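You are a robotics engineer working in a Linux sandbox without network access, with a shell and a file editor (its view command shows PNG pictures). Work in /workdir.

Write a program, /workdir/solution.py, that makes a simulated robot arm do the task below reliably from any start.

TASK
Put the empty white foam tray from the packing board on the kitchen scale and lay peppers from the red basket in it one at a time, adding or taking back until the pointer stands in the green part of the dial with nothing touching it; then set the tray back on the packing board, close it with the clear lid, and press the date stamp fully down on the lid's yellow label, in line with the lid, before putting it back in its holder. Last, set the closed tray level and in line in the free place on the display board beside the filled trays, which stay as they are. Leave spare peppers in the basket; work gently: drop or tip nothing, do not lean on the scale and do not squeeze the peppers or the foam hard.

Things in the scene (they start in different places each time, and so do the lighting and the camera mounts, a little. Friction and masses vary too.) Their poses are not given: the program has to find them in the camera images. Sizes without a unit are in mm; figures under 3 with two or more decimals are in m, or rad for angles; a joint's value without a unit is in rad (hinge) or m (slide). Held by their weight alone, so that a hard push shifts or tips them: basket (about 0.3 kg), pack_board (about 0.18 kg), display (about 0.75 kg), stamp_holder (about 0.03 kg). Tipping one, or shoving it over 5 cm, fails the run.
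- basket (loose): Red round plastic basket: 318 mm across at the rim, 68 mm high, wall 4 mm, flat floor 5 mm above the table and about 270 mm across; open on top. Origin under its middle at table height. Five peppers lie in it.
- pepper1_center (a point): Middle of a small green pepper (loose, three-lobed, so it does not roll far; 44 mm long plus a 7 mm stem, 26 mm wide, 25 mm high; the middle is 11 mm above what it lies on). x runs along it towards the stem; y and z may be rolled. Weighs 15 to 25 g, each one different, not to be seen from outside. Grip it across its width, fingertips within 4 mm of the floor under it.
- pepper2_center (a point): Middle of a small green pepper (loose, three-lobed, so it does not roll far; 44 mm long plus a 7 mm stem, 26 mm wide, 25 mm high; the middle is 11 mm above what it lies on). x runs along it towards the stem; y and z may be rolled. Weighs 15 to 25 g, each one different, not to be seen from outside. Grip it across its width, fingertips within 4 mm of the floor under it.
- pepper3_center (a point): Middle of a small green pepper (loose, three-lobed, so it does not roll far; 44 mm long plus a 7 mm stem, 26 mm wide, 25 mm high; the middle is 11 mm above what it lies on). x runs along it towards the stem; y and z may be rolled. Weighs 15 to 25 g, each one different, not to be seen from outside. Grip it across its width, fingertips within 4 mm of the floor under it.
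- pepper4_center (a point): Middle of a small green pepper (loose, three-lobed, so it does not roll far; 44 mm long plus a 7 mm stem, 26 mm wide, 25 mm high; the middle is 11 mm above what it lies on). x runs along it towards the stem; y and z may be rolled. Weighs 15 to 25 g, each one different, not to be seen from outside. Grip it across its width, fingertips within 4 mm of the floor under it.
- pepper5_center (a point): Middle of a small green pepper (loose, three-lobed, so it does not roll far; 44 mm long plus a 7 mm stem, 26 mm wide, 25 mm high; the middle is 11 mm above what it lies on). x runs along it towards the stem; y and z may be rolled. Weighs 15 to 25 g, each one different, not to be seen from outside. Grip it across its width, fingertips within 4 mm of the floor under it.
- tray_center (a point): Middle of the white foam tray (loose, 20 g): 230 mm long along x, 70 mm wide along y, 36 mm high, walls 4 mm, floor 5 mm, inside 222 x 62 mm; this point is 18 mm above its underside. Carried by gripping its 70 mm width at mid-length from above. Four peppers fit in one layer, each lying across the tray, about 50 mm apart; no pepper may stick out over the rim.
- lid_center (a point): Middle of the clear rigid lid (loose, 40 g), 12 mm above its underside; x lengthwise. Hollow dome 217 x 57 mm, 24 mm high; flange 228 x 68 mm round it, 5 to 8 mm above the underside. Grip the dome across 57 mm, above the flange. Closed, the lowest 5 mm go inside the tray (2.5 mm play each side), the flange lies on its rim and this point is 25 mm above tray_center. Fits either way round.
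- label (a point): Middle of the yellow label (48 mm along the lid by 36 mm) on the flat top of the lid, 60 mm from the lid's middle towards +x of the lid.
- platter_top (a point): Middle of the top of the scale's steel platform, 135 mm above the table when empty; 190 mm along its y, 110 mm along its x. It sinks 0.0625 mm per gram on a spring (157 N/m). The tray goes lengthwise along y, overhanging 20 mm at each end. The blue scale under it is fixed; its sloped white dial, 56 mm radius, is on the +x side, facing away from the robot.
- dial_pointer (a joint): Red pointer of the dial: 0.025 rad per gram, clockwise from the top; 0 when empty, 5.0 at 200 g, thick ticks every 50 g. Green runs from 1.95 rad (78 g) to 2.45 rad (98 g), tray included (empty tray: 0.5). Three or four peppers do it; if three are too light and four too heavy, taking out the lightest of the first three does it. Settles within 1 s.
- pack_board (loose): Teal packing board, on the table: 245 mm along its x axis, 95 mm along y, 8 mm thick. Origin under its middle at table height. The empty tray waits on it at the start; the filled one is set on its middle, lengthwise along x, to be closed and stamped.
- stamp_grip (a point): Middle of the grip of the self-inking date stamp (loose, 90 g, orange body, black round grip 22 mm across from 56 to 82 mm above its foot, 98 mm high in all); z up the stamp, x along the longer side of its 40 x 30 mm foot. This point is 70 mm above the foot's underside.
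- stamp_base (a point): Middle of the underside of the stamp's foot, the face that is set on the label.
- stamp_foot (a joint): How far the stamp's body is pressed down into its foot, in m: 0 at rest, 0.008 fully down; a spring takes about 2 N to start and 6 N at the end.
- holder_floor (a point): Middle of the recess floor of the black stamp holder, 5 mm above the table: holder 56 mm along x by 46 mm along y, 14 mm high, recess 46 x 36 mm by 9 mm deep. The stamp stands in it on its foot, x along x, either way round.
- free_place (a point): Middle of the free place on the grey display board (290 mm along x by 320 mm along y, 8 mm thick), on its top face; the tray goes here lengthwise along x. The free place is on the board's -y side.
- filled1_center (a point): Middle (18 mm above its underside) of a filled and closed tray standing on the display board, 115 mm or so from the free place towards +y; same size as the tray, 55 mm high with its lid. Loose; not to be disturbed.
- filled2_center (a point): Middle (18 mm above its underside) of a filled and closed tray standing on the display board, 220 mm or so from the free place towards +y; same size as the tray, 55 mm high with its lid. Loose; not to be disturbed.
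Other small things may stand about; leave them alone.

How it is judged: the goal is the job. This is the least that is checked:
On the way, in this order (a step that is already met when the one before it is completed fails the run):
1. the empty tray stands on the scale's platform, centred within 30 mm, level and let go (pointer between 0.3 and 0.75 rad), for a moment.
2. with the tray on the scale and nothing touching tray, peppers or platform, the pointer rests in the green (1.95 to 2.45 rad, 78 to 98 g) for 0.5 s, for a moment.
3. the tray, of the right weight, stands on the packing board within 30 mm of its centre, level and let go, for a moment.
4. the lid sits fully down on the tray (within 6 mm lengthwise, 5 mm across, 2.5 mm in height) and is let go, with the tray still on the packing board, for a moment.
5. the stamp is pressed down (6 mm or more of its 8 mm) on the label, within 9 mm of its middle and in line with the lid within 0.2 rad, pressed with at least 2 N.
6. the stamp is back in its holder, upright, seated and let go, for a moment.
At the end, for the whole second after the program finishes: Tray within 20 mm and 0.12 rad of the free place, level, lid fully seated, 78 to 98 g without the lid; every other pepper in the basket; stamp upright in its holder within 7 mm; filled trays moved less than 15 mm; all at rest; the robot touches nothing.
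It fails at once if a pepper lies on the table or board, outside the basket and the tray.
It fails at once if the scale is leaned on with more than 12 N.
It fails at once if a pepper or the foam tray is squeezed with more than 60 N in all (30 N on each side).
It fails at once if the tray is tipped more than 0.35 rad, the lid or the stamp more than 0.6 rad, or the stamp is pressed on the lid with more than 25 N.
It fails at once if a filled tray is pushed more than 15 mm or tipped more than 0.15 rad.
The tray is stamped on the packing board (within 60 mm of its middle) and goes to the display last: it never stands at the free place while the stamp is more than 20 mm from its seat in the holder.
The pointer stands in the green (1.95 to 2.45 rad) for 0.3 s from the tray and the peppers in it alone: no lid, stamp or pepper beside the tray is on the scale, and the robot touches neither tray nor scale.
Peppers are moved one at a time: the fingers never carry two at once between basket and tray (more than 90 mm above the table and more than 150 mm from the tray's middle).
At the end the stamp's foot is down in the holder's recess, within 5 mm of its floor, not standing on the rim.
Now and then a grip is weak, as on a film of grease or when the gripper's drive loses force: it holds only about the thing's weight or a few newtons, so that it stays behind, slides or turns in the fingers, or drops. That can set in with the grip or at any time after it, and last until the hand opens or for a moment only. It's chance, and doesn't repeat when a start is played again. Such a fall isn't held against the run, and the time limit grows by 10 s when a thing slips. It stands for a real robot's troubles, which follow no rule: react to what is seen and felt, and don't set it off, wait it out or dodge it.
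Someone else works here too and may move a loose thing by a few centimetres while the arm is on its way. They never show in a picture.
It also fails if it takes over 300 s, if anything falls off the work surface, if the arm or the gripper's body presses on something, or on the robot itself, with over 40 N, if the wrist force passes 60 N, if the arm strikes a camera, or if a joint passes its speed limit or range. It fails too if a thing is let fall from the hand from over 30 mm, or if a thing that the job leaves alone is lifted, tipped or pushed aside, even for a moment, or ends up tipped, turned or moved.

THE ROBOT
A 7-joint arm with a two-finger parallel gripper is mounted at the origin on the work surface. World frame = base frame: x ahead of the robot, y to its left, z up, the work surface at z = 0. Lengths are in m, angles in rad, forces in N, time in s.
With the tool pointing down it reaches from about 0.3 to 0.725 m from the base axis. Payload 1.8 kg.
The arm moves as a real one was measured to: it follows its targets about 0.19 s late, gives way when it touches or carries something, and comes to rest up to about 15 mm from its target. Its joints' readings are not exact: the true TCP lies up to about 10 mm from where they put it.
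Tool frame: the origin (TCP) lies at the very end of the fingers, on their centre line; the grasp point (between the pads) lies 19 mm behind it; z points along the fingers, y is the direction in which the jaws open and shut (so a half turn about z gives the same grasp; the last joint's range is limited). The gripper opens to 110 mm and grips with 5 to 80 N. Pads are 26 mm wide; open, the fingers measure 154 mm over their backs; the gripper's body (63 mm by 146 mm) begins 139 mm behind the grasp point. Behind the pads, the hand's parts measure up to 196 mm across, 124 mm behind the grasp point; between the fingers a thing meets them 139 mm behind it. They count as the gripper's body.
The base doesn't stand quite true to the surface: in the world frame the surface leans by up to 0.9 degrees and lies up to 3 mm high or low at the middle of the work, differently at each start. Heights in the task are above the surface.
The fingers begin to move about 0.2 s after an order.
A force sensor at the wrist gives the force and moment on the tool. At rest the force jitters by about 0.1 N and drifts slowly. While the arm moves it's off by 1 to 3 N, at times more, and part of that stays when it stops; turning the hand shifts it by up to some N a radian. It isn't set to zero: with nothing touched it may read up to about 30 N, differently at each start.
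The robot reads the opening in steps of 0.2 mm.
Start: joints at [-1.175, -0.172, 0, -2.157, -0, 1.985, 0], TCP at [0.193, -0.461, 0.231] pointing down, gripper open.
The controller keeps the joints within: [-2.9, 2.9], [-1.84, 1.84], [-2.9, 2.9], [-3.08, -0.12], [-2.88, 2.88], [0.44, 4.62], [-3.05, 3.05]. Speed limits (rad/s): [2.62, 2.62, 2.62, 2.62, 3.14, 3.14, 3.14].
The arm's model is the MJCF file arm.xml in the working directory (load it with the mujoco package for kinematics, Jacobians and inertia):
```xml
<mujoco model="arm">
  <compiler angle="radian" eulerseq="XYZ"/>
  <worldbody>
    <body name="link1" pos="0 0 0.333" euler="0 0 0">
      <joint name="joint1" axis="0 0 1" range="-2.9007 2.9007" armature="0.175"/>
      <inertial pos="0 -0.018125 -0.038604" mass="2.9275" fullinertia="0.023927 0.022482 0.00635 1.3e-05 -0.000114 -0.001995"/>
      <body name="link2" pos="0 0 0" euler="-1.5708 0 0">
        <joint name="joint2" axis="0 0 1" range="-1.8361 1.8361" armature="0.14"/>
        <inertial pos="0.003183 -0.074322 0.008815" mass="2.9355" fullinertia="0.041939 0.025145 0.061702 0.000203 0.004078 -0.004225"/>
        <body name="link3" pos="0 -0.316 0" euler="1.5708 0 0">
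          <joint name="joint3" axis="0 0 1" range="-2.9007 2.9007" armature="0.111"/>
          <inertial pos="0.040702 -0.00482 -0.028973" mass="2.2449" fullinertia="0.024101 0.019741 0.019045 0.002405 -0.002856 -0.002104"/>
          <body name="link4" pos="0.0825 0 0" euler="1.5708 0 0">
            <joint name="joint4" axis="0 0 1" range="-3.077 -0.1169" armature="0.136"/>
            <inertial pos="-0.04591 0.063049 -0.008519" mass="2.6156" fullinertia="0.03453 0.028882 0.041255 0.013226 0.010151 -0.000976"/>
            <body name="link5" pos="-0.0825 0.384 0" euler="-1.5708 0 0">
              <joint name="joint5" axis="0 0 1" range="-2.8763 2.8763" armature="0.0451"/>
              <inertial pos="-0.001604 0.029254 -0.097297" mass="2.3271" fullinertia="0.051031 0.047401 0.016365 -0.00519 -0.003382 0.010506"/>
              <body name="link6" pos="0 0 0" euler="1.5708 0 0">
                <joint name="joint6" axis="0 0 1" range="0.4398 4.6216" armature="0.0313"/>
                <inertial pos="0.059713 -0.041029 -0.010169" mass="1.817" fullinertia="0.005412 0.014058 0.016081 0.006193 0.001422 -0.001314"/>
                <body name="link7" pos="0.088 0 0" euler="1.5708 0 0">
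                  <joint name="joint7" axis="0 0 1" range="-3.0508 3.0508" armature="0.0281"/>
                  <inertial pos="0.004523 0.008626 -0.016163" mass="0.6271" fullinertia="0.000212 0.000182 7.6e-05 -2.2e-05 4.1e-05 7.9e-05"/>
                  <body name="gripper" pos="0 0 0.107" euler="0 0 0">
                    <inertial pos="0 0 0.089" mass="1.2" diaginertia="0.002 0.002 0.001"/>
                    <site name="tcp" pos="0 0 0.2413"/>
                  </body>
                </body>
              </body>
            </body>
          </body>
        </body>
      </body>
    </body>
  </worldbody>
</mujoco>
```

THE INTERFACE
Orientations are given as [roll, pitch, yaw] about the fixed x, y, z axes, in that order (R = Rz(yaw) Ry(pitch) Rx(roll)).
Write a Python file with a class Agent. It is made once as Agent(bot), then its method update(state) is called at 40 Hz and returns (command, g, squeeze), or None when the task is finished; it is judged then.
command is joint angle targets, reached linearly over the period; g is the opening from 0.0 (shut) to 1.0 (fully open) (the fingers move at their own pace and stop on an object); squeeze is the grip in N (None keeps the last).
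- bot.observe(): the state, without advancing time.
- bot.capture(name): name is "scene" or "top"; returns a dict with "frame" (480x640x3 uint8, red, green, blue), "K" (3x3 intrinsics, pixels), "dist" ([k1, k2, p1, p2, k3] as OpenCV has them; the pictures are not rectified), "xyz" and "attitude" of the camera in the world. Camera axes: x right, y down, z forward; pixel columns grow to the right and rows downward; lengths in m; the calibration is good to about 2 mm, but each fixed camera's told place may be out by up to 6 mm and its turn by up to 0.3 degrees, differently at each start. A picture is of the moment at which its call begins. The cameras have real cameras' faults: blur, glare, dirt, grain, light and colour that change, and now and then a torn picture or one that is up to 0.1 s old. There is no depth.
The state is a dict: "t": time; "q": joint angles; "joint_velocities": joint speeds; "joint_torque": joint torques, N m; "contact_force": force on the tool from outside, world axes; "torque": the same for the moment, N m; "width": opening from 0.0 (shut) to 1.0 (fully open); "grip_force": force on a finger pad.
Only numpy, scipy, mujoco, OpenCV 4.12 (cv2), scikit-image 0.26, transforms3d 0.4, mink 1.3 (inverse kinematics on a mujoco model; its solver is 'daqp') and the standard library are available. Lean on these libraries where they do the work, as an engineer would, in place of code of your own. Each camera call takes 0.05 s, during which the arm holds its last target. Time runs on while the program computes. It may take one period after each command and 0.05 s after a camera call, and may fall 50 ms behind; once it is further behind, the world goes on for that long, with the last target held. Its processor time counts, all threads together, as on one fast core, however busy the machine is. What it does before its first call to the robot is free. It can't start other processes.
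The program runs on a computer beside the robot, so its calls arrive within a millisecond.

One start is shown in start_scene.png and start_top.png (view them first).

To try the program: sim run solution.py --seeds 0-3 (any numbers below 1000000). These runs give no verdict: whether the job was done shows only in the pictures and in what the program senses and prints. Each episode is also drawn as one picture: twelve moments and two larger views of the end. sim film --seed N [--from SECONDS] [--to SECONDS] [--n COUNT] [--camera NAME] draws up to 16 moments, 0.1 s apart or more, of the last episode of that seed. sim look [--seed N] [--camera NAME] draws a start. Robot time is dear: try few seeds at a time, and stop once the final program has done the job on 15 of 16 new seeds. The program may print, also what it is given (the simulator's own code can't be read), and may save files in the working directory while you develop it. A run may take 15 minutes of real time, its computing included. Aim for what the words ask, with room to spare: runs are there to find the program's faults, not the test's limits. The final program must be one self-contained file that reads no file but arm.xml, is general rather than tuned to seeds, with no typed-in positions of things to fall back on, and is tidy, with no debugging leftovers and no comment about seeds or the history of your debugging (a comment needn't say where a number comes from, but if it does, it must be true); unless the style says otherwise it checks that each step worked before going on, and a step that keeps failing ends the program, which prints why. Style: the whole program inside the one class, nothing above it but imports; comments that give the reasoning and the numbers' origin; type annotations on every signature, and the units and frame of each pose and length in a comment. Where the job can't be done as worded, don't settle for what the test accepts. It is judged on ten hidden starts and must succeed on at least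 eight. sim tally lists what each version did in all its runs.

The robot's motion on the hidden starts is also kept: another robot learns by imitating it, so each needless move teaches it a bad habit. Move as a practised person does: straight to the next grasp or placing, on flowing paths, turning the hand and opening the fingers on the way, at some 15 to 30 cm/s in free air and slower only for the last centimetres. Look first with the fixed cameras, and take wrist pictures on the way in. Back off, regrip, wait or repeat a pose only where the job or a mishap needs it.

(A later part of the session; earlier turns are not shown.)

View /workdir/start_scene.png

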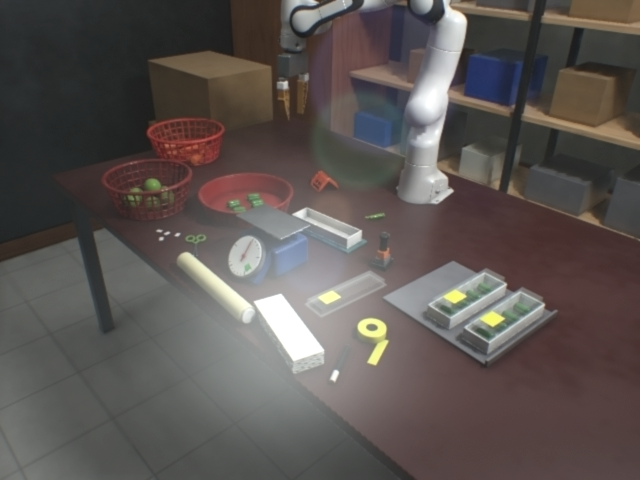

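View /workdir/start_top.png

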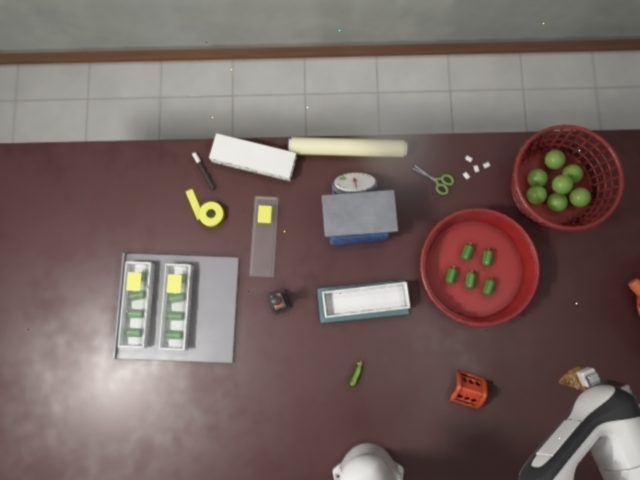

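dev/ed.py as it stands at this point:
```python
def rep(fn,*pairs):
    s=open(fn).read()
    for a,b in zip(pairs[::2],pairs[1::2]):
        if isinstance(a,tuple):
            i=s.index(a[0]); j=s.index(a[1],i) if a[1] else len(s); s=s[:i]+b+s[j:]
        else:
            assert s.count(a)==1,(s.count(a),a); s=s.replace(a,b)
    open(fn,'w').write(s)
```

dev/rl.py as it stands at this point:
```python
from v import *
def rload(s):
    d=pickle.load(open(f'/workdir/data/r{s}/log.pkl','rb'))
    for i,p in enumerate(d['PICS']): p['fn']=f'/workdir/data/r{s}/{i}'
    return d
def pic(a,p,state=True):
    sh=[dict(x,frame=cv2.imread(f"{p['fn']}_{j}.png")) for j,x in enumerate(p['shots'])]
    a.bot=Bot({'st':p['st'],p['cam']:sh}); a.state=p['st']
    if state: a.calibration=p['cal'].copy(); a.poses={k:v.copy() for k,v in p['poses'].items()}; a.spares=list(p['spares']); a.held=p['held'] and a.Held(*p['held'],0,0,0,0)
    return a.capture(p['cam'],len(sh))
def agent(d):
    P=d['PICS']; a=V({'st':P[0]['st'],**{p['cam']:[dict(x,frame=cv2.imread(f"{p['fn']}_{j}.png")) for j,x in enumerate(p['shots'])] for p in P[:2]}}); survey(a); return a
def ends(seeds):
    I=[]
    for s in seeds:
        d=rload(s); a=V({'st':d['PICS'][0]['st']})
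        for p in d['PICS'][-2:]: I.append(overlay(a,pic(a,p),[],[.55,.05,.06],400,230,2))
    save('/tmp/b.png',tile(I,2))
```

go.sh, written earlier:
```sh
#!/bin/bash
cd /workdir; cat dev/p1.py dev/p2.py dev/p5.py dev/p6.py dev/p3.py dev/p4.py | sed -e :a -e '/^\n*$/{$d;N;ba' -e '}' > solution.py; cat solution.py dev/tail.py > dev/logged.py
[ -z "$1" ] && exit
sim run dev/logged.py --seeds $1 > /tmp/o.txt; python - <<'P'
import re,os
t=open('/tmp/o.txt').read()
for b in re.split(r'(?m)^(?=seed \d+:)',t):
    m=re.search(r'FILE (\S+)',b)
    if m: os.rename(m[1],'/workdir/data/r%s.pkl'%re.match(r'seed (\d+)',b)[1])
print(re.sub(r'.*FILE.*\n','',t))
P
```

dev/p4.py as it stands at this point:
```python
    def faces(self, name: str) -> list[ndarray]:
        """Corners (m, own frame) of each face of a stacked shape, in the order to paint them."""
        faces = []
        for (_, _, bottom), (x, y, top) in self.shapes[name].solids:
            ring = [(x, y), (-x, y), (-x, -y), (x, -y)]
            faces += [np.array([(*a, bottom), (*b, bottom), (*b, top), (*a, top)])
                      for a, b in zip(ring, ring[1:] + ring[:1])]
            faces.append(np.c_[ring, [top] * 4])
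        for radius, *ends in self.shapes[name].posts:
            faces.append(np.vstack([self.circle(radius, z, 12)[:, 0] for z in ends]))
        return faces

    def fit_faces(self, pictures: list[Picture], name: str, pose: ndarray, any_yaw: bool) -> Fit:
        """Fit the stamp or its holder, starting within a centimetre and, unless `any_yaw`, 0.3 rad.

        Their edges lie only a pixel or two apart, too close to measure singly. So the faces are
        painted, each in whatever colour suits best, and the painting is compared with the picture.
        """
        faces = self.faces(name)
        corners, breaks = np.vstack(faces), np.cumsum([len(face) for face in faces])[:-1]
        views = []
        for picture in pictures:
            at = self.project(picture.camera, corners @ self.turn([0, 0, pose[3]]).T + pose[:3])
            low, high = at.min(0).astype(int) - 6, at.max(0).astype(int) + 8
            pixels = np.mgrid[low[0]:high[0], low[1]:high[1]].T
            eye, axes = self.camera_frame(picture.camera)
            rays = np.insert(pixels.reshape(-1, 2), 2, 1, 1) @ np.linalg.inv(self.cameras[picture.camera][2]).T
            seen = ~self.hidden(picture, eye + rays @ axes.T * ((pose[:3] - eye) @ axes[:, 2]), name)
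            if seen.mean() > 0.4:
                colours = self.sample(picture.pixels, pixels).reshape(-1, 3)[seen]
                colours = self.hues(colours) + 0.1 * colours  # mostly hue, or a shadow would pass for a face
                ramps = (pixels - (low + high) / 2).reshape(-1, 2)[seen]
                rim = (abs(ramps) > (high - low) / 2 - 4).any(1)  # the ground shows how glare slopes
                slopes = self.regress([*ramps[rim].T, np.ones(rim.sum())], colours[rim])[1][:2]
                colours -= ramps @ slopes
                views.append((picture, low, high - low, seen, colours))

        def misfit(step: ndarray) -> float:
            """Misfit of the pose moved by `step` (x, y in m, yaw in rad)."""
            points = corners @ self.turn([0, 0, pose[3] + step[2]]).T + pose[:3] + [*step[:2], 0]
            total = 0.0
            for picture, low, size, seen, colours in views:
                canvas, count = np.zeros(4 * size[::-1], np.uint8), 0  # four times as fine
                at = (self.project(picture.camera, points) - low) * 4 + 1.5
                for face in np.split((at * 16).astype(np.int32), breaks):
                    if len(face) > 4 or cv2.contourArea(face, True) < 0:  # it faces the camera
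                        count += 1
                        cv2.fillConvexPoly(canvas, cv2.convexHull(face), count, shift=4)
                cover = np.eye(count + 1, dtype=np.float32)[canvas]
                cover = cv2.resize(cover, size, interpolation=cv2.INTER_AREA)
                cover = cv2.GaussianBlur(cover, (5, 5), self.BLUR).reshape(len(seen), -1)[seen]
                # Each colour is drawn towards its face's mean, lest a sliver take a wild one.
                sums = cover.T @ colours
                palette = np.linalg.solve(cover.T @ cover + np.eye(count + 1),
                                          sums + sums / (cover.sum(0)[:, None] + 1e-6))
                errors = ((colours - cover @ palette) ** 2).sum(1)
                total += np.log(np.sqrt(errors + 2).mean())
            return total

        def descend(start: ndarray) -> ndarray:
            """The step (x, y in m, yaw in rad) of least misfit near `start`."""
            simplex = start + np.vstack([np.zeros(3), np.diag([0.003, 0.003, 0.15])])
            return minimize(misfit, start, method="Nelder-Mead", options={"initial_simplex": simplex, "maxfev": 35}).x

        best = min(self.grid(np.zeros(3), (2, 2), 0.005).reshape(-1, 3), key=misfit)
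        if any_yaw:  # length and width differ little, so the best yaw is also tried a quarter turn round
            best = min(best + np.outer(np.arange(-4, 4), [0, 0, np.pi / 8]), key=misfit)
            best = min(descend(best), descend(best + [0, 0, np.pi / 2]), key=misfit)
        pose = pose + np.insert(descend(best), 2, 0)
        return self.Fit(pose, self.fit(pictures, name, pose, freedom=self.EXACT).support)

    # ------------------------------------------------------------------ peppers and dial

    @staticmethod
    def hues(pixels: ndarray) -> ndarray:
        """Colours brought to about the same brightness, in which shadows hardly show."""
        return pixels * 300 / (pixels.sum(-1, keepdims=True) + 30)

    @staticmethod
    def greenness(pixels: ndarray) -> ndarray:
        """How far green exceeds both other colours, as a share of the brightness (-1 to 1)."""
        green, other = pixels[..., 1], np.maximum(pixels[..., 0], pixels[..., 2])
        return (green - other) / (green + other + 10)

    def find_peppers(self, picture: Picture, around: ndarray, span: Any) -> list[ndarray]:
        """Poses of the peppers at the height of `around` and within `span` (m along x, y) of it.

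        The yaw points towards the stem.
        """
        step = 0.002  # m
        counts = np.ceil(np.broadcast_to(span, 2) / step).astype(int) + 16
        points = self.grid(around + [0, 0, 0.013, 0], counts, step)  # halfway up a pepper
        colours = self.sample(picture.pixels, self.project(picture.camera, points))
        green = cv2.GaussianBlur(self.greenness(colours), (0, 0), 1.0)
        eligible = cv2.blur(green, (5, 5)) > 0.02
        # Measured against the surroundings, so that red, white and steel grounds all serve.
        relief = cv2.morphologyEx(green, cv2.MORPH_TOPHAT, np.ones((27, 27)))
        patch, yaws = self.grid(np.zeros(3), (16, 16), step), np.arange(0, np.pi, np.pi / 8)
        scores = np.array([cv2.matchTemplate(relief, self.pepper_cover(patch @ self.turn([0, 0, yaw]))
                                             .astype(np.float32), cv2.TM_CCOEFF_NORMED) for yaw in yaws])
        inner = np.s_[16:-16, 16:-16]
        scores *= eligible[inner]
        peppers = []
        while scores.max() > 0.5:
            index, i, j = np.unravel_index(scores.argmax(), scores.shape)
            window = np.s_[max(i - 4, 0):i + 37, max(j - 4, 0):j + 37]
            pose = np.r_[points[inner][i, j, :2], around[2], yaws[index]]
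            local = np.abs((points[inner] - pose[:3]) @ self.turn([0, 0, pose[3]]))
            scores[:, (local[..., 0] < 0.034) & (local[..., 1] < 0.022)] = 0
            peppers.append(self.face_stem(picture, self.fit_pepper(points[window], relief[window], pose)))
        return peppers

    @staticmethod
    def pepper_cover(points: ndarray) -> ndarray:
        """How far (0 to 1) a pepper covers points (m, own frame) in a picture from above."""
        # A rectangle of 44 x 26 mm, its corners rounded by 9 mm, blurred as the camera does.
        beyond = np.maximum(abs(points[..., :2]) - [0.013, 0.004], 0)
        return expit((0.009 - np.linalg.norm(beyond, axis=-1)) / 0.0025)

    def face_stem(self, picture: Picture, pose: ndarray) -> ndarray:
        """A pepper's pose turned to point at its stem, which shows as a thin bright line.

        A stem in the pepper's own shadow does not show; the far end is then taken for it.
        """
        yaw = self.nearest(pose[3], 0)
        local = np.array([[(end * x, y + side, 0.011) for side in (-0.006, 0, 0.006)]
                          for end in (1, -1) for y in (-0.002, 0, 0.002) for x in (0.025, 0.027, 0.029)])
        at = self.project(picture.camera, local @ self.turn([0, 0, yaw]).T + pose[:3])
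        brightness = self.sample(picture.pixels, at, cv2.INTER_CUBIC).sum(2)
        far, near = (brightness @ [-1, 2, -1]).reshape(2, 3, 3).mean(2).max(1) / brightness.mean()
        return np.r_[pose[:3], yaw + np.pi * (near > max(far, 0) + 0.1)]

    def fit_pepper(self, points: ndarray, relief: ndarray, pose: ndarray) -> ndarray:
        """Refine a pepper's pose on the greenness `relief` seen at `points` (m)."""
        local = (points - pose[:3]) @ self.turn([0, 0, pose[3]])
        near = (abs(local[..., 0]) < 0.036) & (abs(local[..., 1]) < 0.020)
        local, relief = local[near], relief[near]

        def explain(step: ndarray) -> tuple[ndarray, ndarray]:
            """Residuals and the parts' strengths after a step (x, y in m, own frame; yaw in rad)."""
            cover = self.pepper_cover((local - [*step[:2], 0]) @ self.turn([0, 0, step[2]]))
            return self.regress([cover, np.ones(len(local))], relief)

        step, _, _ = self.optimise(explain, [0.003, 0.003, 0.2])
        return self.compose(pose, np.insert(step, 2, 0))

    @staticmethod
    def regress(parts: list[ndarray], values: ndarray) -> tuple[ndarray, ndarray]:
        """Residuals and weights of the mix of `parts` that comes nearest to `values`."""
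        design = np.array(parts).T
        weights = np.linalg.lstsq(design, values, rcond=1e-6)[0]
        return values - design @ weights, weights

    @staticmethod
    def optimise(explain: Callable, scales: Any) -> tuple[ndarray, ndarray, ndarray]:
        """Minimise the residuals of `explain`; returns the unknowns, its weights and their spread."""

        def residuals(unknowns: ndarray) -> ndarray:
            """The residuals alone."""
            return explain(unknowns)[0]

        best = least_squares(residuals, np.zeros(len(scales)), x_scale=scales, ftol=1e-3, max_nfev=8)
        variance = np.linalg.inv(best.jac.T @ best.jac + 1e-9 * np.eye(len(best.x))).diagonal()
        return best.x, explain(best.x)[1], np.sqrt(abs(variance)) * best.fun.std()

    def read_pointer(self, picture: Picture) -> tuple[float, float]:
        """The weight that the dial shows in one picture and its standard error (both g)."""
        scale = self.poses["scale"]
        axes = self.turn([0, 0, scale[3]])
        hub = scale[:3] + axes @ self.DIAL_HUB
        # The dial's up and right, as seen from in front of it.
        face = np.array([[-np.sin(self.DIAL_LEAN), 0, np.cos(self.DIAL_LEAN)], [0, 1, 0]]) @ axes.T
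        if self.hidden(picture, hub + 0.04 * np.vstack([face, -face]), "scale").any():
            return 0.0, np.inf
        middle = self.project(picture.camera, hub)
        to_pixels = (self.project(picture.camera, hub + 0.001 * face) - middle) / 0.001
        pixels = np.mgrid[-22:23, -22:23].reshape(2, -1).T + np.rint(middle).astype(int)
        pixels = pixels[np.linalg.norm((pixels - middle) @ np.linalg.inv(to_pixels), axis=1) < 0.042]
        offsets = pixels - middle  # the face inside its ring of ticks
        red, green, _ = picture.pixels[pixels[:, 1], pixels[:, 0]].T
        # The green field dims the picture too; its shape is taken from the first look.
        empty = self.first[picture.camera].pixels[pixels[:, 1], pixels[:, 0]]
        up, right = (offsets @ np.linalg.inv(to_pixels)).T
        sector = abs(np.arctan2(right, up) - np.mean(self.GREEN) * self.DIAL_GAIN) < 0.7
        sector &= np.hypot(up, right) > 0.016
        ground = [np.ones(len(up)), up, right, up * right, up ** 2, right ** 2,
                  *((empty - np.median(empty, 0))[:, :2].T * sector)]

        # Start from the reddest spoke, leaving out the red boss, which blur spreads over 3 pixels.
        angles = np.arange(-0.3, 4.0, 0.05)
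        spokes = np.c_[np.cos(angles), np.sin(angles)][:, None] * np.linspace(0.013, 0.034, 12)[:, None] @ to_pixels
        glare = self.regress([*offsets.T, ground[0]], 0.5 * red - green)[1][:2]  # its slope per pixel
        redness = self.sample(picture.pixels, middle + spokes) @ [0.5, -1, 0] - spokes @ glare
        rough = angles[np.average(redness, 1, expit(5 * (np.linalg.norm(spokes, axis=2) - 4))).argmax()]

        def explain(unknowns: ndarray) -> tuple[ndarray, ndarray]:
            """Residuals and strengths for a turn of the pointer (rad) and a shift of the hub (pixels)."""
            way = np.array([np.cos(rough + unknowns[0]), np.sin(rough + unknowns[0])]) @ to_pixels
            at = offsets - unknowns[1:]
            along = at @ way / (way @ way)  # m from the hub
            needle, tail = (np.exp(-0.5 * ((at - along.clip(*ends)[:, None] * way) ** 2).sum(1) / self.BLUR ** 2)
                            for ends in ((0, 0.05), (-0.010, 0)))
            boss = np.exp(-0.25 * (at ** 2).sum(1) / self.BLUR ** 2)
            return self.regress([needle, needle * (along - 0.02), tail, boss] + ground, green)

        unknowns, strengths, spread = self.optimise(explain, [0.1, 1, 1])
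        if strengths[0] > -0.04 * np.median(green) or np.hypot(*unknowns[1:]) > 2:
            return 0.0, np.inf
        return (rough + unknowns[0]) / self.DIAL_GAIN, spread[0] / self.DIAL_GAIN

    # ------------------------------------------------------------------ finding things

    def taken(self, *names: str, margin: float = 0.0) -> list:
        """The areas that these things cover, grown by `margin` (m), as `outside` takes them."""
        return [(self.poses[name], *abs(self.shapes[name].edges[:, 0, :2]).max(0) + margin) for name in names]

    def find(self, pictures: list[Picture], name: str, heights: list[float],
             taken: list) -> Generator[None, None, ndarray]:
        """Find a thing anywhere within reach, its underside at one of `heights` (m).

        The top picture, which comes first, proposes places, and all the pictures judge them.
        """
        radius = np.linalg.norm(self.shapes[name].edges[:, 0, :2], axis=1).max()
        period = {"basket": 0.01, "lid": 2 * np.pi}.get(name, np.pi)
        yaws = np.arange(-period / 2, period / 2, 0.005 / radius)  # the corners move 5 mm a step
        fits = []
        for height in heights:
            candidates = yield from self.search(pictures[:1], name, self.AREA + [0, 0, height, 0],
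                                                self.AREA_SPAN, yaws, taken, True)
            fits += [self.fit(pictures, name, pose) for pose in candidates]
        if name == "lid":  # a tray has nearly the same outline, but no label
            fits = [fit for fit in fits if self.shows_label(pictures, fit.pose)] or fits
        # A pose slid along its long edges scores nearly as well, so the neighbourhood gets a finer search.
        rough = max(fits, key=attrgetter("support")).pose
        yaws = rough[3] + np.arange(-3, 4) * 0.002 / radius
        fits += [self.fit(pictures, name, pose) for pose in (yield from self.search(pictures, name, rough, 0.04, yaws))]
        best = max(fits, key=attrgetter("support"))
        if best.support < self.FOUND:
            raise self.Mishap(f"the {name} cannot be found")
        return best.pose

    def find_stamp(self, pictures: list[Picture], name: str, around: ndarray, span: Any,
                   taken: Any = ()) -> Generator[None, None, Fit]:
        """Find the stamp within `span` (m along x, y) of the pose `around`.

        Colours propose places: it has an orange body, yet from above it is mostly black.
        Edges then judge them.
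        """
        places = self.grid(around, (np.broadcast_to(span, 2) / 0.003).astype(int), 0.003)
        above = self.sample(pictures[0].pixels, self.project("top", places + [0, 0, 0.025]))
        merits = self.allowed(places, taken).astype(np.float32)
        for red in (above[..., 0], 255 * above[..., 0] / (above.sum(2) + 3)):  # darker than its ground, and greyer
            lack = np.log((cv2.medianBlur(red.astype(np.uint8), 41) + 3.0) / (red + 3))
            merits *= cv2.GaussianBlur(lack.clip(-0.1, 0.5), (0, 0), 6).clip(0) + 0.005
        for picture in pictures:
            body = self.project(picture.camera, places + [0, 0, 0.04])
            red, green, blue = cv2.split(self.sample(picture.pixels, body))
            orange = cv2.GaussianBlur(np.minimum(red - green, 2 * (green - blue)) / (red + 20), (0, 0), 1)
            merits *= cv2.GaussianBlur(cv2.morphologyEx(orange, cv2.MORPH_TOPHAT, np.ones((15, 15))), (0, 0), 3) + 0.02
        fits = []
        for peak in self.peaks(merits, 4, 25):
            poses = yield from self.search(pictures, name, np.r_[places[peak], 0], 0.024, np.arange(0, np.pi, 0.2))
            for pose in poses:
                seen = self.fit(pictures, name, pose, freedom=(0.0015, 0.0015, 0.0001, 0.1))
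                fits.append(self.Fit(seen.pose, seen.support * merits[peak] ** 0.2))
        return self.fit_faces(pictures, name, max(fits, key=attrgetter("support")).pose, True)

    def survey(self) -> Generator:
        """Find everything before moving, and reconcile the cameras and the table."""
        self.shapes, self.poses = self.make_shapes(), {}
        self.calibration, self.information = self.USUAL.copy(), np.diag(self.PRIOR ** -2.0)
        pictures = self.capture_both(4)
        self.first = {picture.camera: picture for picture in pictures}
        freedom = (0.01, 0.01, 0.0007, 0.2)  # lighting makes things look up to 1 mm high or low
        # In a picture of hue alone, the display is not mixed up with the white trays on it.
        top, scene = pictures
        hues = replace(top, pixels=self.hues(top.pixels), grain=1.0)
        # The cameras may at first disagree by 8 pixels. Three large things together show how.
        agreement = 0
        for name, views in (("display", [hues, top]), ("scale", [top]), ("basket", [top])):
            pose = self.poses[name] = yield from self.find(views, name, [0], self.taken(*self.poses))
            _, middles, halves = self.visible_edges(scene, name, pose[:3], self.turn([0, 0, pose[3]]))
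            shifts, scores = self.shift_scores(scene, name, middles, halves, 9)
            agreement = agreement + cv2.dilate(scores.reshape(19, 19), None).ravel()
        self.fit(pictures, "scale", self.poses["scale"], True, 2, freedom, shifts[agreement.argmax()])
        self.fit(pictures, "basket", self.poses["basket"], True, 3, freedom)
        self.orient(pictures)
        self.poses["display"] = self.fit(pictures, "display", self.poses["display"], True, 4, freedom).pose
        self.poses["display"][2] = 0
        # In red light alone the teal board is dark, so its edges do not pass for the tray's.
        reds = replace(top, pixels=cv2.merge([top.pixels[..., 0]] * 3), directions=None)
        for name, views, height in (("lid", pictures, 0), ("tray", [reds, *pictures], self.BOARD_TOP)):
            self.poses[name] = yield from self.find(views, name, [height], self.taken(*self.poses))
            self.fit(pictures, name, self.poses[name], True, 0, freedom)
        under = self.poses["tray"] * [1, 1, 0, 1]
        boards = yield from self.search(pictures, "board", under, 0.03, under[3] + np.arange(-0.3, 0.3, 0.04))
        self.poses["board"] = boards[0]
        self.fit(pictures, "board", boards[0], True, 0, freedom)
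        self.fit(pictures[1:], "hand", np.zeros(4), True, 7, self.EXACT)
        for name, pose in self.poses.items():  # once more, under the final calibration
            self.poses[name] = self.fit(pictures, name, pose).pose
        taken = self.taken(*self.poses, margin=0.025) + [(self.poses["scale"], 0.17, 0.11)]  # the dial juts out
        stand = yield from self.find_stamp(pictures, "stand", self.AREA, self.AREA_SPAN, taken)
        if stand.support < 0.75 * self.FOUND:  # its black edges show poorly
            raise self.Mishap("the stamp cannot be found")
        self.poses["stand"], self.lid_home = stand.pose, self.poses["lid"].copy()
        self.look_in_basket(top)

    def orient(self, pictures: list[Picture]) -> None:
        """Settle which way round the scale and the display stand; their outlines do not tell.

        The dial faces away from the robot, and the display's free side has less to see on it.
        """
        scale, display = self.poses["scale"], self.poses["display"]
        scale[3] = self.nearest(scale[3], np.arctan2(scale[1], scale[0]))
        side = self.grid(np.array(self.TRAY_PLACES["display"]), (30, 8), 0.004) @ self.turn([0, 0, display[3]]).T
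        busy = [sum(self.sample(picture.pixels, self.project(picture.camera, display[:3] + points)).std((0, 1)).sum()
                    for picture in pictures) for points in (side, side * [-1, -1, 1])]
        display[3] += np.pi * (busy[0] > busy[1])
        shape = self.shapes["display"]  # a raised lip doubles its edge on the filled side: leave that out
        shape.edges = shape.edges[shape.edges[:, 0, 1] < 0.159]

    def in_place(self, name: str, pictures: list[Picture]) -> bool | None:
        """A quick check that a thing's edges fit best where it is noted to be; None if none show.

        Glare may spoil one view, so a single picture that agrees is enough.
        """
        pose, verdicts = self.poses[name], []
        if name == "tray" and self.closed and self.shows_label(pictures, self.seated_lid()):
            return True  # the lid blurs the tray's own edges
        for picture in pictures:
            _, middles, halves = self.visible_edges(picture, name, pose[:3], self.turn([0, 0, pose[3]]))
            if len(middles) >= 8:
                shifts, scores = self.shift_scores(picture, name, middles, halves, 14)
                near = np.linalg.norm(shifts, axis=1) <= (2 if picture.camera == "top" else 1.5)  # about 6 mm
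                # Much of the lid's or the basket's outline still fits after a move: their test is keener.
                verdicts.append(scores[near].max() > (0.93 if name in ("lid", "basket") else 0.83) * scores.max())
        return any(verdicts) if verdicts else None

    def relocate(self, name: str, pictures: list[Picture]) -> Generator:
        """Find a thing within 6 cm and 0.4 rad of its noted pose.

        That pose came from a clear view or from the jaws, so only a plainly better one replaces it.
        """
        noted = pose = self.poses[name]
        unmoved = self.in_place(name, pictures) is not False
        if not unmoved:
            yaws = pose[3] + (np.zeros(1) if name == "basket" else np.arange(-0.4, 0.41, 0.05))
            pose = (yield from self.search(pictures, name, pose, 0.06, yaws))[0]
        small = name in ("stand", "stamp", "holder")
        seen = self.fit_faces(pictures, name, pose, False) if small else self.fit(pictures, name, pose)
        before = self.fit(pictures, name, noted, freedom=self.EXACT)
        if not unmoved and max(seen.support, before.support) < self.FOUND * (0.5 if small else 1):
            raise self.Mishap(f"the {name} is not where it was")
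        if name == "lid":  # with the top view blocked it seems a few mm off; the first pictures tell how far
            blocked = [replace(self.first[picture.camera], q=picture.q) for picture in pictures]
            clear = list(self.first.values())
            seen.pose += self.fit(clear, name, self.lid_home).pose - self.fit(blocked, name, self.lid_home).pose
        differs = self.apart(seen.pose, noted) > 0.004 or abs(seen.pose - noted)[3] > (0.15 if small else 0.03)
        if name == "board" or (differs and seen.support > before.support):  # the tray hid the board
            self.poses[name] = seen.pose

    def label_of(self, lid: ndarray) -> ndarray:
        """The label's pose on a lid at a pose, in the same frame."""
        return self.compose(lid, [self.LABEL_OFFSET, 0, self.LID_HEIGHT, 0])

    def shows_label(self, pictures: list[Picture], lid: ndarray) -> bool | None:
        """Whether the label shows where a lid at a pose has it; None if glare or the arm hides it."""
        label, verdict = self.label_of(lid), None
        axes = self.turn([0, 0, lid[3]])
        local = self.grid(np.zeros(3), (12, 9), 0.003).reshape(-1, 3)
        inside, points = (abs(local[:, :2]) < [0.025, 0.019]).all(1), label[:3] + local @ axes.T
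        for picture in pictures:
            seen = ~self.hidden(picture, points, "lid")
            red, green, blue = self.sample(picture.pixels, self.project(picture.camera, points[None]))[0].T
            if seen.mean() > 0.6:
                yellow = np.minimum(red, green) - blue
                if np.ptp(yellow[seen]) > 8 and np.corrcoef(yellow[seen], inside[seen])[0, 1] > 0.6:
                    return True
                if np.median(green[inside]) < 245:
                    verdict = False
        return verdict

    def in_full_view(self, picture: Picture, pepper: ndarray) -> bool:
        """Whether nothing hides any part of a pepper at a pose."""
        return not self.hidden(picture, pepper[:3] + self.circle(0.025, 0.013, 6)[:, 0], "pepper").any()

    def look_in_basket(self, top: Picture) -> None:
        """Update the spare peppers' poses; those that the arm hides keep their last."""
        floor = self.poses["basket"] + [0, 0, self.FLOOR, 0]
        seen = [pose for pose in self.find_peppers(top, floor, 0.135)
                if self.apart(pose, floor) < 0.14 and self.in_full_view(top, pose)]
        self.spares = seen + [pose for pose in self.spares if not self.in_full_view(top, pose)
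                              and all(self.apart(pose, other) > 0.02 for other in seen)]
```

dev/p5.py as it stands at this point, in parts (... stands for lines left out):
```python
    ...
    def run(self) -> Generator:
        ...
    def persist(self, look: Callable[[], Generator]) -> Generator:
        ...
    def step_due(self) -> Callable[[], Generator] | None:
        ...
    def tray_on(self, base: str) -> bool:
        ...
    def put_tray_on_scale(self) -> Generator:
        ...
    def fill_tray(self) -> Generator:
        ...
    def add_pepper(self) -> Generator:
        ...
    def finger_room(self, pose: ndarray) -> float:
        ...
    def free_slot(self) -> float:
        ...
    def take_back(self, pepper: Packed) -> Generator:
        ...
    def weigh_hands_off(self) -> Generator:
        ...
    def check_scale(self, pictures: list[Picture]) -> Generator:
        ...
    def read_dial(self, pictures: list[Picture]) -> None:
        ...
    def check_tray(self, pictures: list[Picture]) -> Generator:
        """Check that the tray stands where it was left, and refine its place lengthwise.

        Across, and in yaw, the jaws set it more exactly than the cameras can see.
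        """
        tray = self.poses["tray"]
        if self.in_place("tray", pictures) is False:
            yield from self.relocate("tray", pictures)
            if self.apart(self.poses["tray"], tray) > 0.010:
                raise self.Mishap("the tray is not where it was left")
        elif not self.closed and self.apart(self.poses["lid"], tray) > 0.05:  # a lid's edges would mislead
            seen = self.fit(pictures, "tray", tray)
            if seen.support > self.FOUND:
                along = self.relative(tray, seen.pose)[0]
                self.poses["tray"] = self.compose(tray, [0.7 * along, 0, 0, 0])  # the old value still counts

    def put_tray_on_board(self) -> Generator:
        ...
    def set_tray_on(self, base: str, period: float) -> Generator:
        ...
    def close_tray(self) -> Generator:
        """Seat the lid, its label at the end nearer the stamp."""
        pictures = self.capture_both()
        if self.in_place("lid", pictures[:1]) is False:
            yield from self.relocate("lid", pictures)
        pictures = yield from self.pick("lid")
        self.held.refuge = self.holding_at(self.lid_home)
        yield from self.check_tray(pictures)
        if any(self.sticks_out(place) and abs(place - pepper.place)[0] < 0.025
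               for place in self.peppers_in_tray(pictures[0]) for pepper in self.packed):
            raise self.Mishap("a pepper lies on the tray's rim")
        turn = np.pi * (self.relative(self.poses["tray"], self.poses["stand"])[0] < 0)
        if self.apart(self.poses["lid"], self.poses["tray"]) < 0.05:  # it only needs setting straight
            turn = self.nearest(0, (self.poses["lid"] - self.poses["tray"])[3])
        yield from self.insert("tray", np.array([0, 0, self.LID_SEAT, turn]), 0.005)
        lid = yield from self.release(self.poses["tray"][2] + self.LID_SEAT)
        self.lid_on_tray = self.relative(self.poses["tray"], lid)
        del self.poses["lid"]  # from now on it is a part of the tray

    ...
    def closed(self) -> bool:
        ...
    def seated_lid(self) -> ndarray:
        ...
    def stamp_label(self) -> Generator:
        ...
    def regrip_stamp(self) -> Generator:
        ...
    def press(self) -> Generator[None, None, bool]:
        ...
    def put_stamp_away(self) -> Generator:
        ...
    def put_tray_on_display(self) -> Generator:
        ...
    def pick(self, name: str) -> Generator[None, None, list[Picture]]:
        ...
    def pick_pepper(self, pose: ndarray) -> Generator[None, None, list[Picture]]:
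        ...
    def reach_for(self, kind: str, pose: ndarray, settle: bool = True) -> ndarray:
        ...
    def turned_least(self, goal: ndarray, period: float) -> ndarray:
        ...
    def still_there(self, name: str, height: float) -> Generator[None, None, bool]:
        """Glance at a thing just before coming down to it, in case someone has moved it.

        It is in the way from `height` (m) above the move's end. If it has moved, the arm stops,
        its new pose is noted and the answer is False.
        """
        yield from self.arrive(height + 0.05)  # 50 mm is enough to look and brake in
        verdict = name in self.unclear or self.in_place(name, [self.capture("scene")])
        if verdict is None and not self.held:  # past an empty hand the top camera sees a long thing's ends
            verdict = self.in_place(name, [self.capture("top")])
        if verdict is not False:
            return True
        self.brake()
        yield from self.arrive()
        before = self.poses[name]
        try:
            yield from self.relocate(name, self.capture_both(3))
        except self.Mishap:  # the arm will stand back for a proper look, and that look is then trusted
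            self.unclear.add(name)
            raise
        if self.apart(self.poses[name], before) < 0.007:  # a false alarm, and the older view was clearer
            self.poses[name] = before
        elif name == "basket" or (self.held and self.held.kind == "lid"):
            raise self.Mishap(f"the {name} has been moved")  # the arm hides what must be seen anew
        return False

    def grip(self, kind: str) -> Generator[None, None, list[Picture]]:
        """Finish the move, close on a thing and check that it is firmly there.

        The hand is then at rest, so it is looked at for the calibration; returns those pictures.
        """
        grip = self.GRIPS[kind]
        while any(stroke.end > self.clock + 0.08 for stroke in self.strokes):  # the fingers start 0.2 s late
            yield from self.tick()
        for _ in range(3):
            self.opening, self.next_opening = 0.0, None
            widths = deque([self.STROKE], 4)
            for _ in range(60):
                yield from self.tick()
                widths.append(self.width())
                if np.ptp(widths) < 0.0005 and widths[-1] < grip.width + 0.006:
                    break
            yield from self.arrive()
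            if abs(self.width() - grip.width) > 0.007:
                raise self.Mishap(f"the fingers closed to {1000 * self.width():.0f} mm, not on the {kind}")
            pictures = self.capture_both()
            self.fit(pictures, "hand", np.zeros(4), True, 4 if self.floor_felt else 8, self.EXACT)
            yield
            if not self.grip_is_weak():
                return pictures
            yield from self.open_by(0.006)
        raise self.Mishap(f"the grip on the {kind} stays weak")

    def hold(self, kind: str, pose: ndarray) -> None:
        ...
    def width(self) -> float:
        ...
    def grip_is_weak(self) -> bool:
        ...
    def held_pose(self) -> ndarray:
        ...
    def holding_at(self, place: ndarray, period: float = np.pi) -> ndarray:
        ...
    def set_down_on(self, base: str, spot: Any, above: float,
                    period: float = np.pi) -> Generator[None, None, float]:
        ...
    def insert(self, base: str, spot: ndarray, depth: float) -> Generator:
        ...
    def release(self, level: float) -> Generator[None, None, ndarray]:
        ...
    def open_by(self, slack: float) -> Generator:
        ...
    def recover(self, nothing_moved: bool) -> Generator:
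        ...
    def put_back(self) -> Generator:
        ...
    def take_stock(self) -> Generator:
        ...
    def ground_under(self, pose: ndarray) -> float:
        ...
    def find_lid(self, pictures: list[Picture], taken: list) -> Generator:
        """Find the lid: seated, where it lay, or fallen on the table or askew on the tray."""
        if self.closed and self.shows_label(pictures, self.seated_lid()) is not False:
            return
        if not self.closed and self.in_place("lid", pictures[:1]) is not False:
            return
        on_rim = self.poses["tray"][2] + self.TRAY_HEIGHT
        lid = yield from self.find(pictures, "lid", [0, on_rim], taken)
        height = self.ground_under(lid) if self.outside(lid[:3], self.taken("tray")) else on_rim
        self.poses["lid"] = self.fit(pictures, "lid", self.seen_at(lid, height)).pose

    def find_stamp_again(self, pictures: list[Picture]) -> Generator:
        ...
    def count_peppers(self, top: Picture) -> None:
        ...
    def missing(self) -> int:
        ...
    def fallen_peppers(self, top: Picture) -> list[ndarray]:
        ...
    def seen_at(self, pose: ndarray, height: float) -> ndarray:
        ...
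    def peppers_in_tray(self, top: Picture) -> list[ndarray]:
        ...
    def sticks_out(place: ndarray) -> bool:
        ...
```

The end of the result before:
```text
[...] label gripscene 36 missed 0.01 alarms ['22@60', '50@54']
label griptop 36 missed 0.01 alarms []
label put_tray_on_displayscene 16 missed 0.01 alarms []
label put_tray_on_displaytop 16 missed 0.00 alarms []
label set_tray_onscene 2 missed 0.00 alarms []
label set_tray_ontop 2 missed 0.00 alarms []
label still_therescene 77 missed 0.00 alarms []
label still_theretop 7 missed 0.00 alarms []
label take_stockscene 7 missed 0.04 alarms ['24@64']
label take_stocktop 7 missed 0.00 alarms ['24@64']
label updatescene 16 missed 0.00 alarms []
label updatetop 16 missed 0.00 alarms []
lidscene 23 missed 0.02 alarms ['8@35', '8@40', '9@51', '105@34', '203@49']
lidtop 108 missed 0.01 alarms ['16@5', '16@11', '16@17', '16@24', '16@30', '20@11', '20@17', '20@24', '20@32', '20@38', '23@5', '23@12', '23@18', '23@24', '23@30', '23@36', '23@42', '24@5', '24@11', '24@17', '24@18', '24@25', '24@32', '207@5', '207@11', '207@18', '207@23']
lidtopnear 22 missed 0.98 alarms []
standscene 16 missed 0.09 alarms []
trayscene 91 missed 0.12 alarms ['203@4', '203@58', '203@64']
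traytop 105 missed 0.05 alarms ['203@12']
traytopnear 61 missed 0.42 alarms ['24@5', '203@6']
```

```bash
cd /workdir/dev && export OMP_NUM_THREADS=1 && python - <<'E'
from ed import rep
rep('p4.py','''-> bool | None:
        """A quick check that a thing's edges fit best where it is noted to be; None if none show.
''','''-> bool:
        """A quick check that a thing's edges fit best where it is noted to be.
''','return any(verdicts) if verdicts else None','return any(verdicts) or not verdicts',
'unmoved = self.in_place(name, pictures) is not False','unmoved = self.in_place(name, pictures)')
rep('p5.py','if self.in_place("tray", pictures) is False:','if not self.in_place("tray", pictures):',
'if self.in_place("lid", pictures[:1]) is False:','if not self.in_place("lid", pictures[:1]):',
'and self.in_place("lid", pictures[:1]) is not False:','and self.in_place("lid", pictures[:1]):',
'''        verdict = name in self.unclear or self.in_place(name, [self.capture("scene")])
        if verdict is None and not self.held:  # past an empty hand the top camera sees a long thing's ends
            verdict = self.in_place(name, [self.capture("top")])
        if verdict is not False:
''','''        if name in self.unclear or self.in_place(name, [self.capture("scene")]):
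''')
E
grep -n "check_scale\|read_" tail.py; ./go.sh 203,207 | cut -c1-260
```

```text
23:    def read_pointer(s, p):
24:        r = super().read_pointer(p); s.ev('dial', p.camera, r); return r
unused {'Grip', 'CREEP'}
seed 203: ran (166.67 s, 3.95 s of it while the program computed)
  peaks (forces smoothed over 0.04 s; joint_speed as a share of its limit): {'wrist_N': 5.63, 'joint_speed': 0.56}; upsets: ['lid was moved 23 mm at 41.4 s']
  printed:
      # 41.8 not in place: lid
      # 42.1 not in place: lid
      # 45.8 not in place: tray
    46.1 s, close_tray: the tray has been moved.
      # 46.7 weak lid
      # 57.2 not in place: tray
      # 57.6 not in place: tray
    68.3 s, close_tray: the lid does not go into the tray.
      # 68.6 weak lid
      # 76.3 not in place: lid
      # 76.6 not in place: lid
      # 80.0 not in place: tray
      # 80.4 not in place: tray
    91.1 s, close_tray: the lid does not go into the tray.
      # 91.4 weak lid
      # 102.1 not in place: tray
      # 102.4 not in place: tray
    113.1 s, close_tray: the lid does not go into the tray.
      # 113.4 weak lid
      # 124.1 not in place: tray
      # 124.5 not in place: tray
    135.1 s, close_tray: the lid does not go into the tray.
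      # 135.5 weak lid
      # 146.1 not in place: tray
      # 146.5 not in place: tray
    157.2 s, close_tray: the lid does not go into the tray.
      # 157.5 weak lid
    Giving up: close_tray keeps failing: the lid does not go into the tray.
      # touch 0.3, board 0.9, tray 5.6, 5.3, 5.2, 5.3, 5.3, 5.3, 5.2, 5.3, 5.2, tray 5.6, 5.3, 5.2, 5.3, 5.3, 5.3, 5.2, 5.3, 5.2, tray 5.5, 5.3, 5.2, 5.3, 5.3, 5.3, 5.2, 5.3, 5.2, tray 5.5, 5.3, 5.2, 5.3, 5.3, 5.2, 5.2, 5.3, 5.2, tray 5.5, 5.3, 5.4, 5.4, 5.3, 
seed 207: ran (74.95 s, 2.9 s of it while the program computed)
  peaks (forces smoothed over 0.04 s; joint_speed as a share of its limit): {'wrist_N': 9.62, 'joint_speed': 0.66}; upsets: ['lid was moved 16 mm at 4.6 s']
  printed:
      # 49.4 not in place: lid
      # 49.4 not in place: lid
    Done: 3 peppers, 85.2 g with the tray.
      # touch -0.7, -1.2, board -1.4, tray -0.1, tray -0.9, holder -0.2, display -0.0
seed 203 drawn, picture: /workdir/pics/film_115_203.png
seed 207 drawn, picture: /workdir/pics/film_115_207.png
2 run
```

```bash
cd /workdir/dev && export OMP_NUM_THREADS=1 && cat pv.py; python - <<'E'
from rl import *
d=rload(203); a=V({'st':d['PICS'][0]['st']})
for p in d['PICS'][2:]:
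    if 34<p['st']['t']<72: print('%.1f'%p['st']['t'],p['why'],p['cam'],p['poses']['tray'].round(4),p['poses']['lid'].round(4))
E
python pv.py 203:42:59:tray
```

View /tmp/b.png

```text
# pv.py seed:t0:t1:name ...
from rl import *
import sys
I=[]
for arg in sys.argv[1:]:
    s,t0,t1,n=arg.split(':'); d=rload(int(s)); a=V({'st':d['PICS'][0]['st']})
    for i,p in enumerate(d['PICS']):
        if float(t0)<=p['st']['t']<=float(t1):
            c=pic(a,p)
            if n not in a.poses: continue
            im=overlay(a,c,[(n,a.poses[n])],a.poses[n][:3]+[0,0,.02],110,80,3); cv2.putText(im,'%s #%d %.1f %s'%(s,i,p['st']['t'],p['why']),(2,12),0,.4,(255,255,0)); I.append(im)
save('/tmp/b.png',tile(I,4))
34.8 weigh_hands_off scene [ 0.646  0.024  0.13  -1.403] [0.634 0.282 0.    0.027]
35.4 still_there scene [ 0.646  0.024  0.129 -1.403] [0.634 0.282 0.    0.027]
37.1 grip top [ 0.646  0.024  0.129 -1.403] [0.634 0.282 0.    0.027]
37.2 grip scene [ 0.646  0.024  0.129 -1.403] [0.634 0.282 0.    0.027]
38.7 still_there scene [ 0.646  0.024  0.129 -1.402] [0.634 0.283 0.    0.028]
39.9 close_tray top [ 0.451  0.02   0.008 -1.595] [0.634 0.282 0.    0.028]
39.9 close_tray scene [ 0.451  0.02   0.008 -1.595] [0.634 0.282 0.    0.028]
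41.8 still_there scene [ 0.451  0.02   0.008 -1.595] [0.634 0.282 0.    0.028]
42.1 still_there top [ 0.451  0.02   0.008 -1.595] [0.634 0.282 0.    0.028]
42.2 still_there scene [ 0.451  0.02   0.008 -1.595] [0.634 0.282 0.    0.028]
43.6 grip top [ 0.451  0.02   0.008 -1.595] [0.619 0.303 0.    0.06 ]
43.7 grip scene [ 0.451  0.02   0.008 -1.595] [0.619 0.303 0.    0.06 ]
45.8 still_there scene [ 0.451  0.019  0.008 -1.595] [0.619 0.303 0.    0.06 ]
46.1 still_there top [ 0.451  0.019  0.008 -1.595] [0.619 0.303 0.    0.06 ]
46.3 still_there scene [ 0.451  0.019  0.008 -1.595] [0.619 0.303 0.    0.06 ]
52.1 take_stock top [ 0.445  0.015  0.008 -1.65 ] [0.632 0.283 0.    0.028]
52.3 take_stock scene [ 0.445  0.015  0.008 -1.65 ] [0.632 0.283 0.    0.028]
52.5 close_tray top [ 0.445  0.015  0.008 -1.65 ] [0.632 0.283 0.    0.028]
52.6 close_tray scene [ 0.445  0.015  0.008 -1.65 ] [0.632 0.283 0.    0.028]
54.2 still_there scene [ 0.445  0.015  0.008 -1.65 ] [0.632 0.283 0.    0.028]
55.1 grip top [ 0.445  0.015  0.008 -1.65 ] [0.632 0.283 0.    0.028]
55.2 grip scene [ 0.445  0.015  0.008 -1.65 ] [0.632 0.283 0.    0.028]
57.2 still_there scene [ 0.445  0.017  0.008 -1.65 ] [0.632 0.283 0.    0.029]
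57.6 still_there top [ 0.445  0.017  0.008 -1.65 ] [0.632 0.283 0.    0.029]
57.8 still_there scene [ 0.445  0.017  0.008 -1.65 ] [0.632 0.283 0.    0.029]
```

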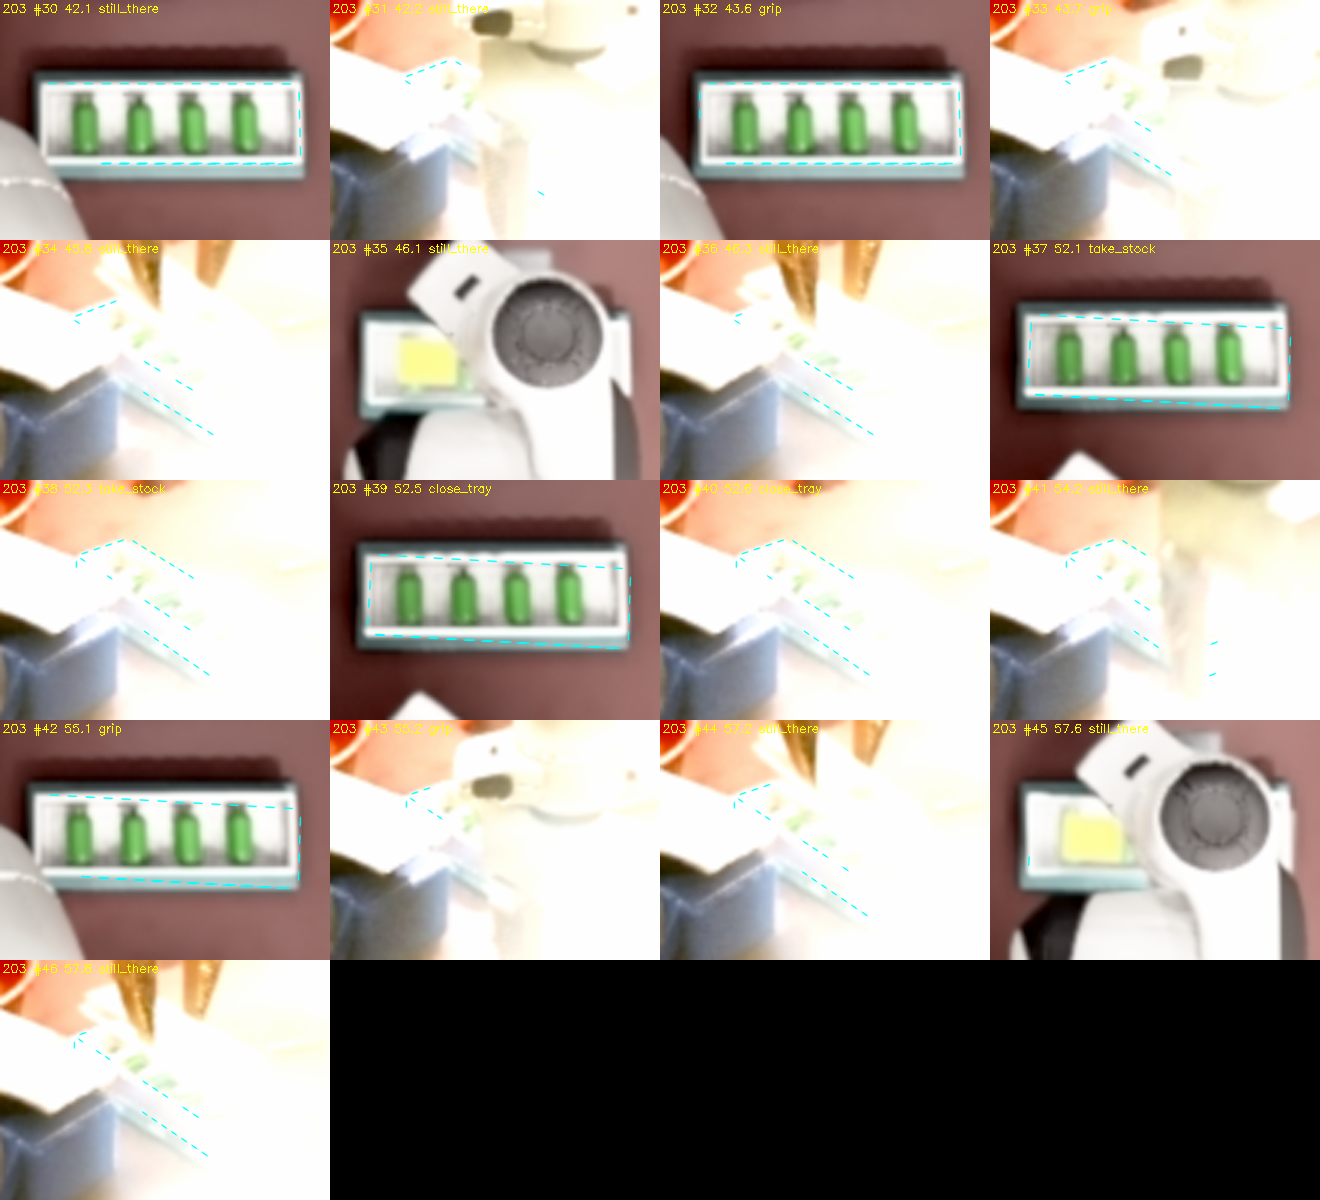

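```bash
cd /workdir/dev && export OMP_NUM_THREADS=1 && python - <<'E'
from ed import rep
rep('p4.py','''        # In red light alone the teal board is dark, so its edges do not pass for the tray's.
        reds = replace(top, pixels=cv2.merge([top.pixels[..., 0]] * 3), directions=None)
        for name, views, height in (("lid", pictures, 0), ("tray", [reds, *pictures], self.BOARD_TOP)):
''','''        for name, views, height in (("lid", pictures, 0), ("tray", [self.reds(top), top, scene], self.BOARD_TOP)):
''',
'''        if not unmoved:
            yaws = pose[3] + (np.zeros(1) if name == "basket" else np.arange(-0.4, 0.41, 0.05))
            pose = (yield from self.search(pictures, name, pose, 0.06, yaws))[0]
''','''        open_tray = name == "tray" and not self.closed  # the lid needs its yaw, which the quick check misses
        if open_tray or not unmoved:
            views = [self.reds(pictures[0]), *pictures] if open_tray else pictures
            yaws = pose[3] + (np.zeros(1) if name == "basket" else np.arange(-0.4, 0.41, 0.05))
            pose = (yield from self.search(views, name, pose, 0.06, yaws))[0]
''',
'''    def find(self,''','''    @staticmethod
    def reds(picture: Picture) -> Picture:
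        """A picture's red channel, in which the teal board is dark and does not pass for the tray."""
        return replace(picture, pixels=cv2.merge([picture.pixels[..., 0]] * 3), directions=None)

    def find(self,''')
rep('p5.py',('''        before = self.poses[name]
        try:''','''    def grip(self'''),'''        before = self.poses[name]
        self.unclear.add(name)  # a mishap from here on brings a proper look, which is then trusted
        yield from self.relocate(name, self.capture_both(3))
        if self.apart(self.poses[name], before) < 0.007:  # a false alarm, and the older view was clearer
            self.poses[name] = before
        elif name == "basket" or (self.held and self.held.kind == "lid"):  # the arm hides what must be seen anew
            self.poses[name] = before
            raise self.Mishap(f"the {name} seems to have been moved")
        self.unclear.remove(name)
        return False

''')
E
sed -n '/def still_there/,/The hand is then/p' p5.py; ./go.sh; python - <<'E'
from rl import *
import multiprocessing as mp
for s in (203,207,105,50,46,29,28,24,23,9,11):
    d=rload(s); a=V({'st':d['PICS'][0]['st']}); P=d['PICS']; o=[]
    for i,p in enumerate(P[2:-1],2):
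        if p['cam']=='top' and P[i+1]['cam']=='scene' and p['why'] in('take_stock','grip') and 'lid' in p['poses'] and p['st']['t']<56:
            c=[pic(a,p),pic(a,P[i+1])]; t=a.poses['tray']
            if a.apart(t,a.tool_pose())<.1: continue
            run(a.relocate('tray',c)); o.append(round(a.apart(t,a.poses['tray'])*1e3,1))
            if o[-1]: print(a.poses['tray'])
    print(s,o)
E
```

```text
    def still_there(self, name: str, height: float) -> Generator[None, None, bool]:
        """Glance at a thing just before coming down to it, in case someone has moved it.

        It is in the way from `height` (m) above the move's end. If it has moved, the arm stops,
        its new pose is noted and the answer is False.
        """
        yield from self.arrive(height + 0.05)  # 50 mm is enough to look and brake in
        if name in self.unclear or self.in_place(name, [self.capture("scene")]):
            return True
        self.brake()
        yield from self.arrive()
        before = self.poses[name]
        self.unclear.add(name)  # a mishap from here on brings a proper look, which is then trusted
        yield from self.relocate(name, self.capture_both(3))
        if self.apart(self.poses[name], before) < 0.007:  # a false alarm, and the older view was clearer
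            self.poses[name] = before
        elif name == "basket" or (self.held and self.held.kind == "lid"):  # the arm hides what must be seen anew
            self.poses[name] = before
            raise self.Mishap(f"the {name} seems to have been moved")
        self.unclear.remove(name)
        return False

    def grip(self, kind: str) -> Generator[None, None, list[Picture]]:
        """Finish the move, close on a thing and check that it is firmly there.

        The hand is then at rest, so it is looked at for the calibration; returns those pictures.
unused {'Grip', 'CREEP'}
[ 0.451  0.019  0.008 -1.591]
[ 0.451  0.019  0.008 -1.593]
203 [0.0, 0.0, 0.0, 0.0, 0.0, 7.0, 7.4]
207 [0.0, 0.0, 0.0, 0.0, 0.0]
105 [0.0, 0.0, 0.0, 0.0, 0.0, 0.0, 0.0]
50 [0.0, 0.0, 0.0, 0.0, 0.0, 0.0]
46 [0.0, 0.0, 0.0, 0.0]
29 [0.0, 0.0, 0.0, 0.0]
28 [0.0, 0.0, 0.0, 0.0]
24 [0.0, 0.0, 0.0, 0.0, 0.0]
23 [0.0, 0.0, 0.0, 0.0, 0.0, 0.0]
9 [0.0, 0.0, 0.0, 0.0, 0.0]
11 [0.0, 0.0, 0.0, 0.0, 0.0, 0.0, 0.0, 0.0]
```

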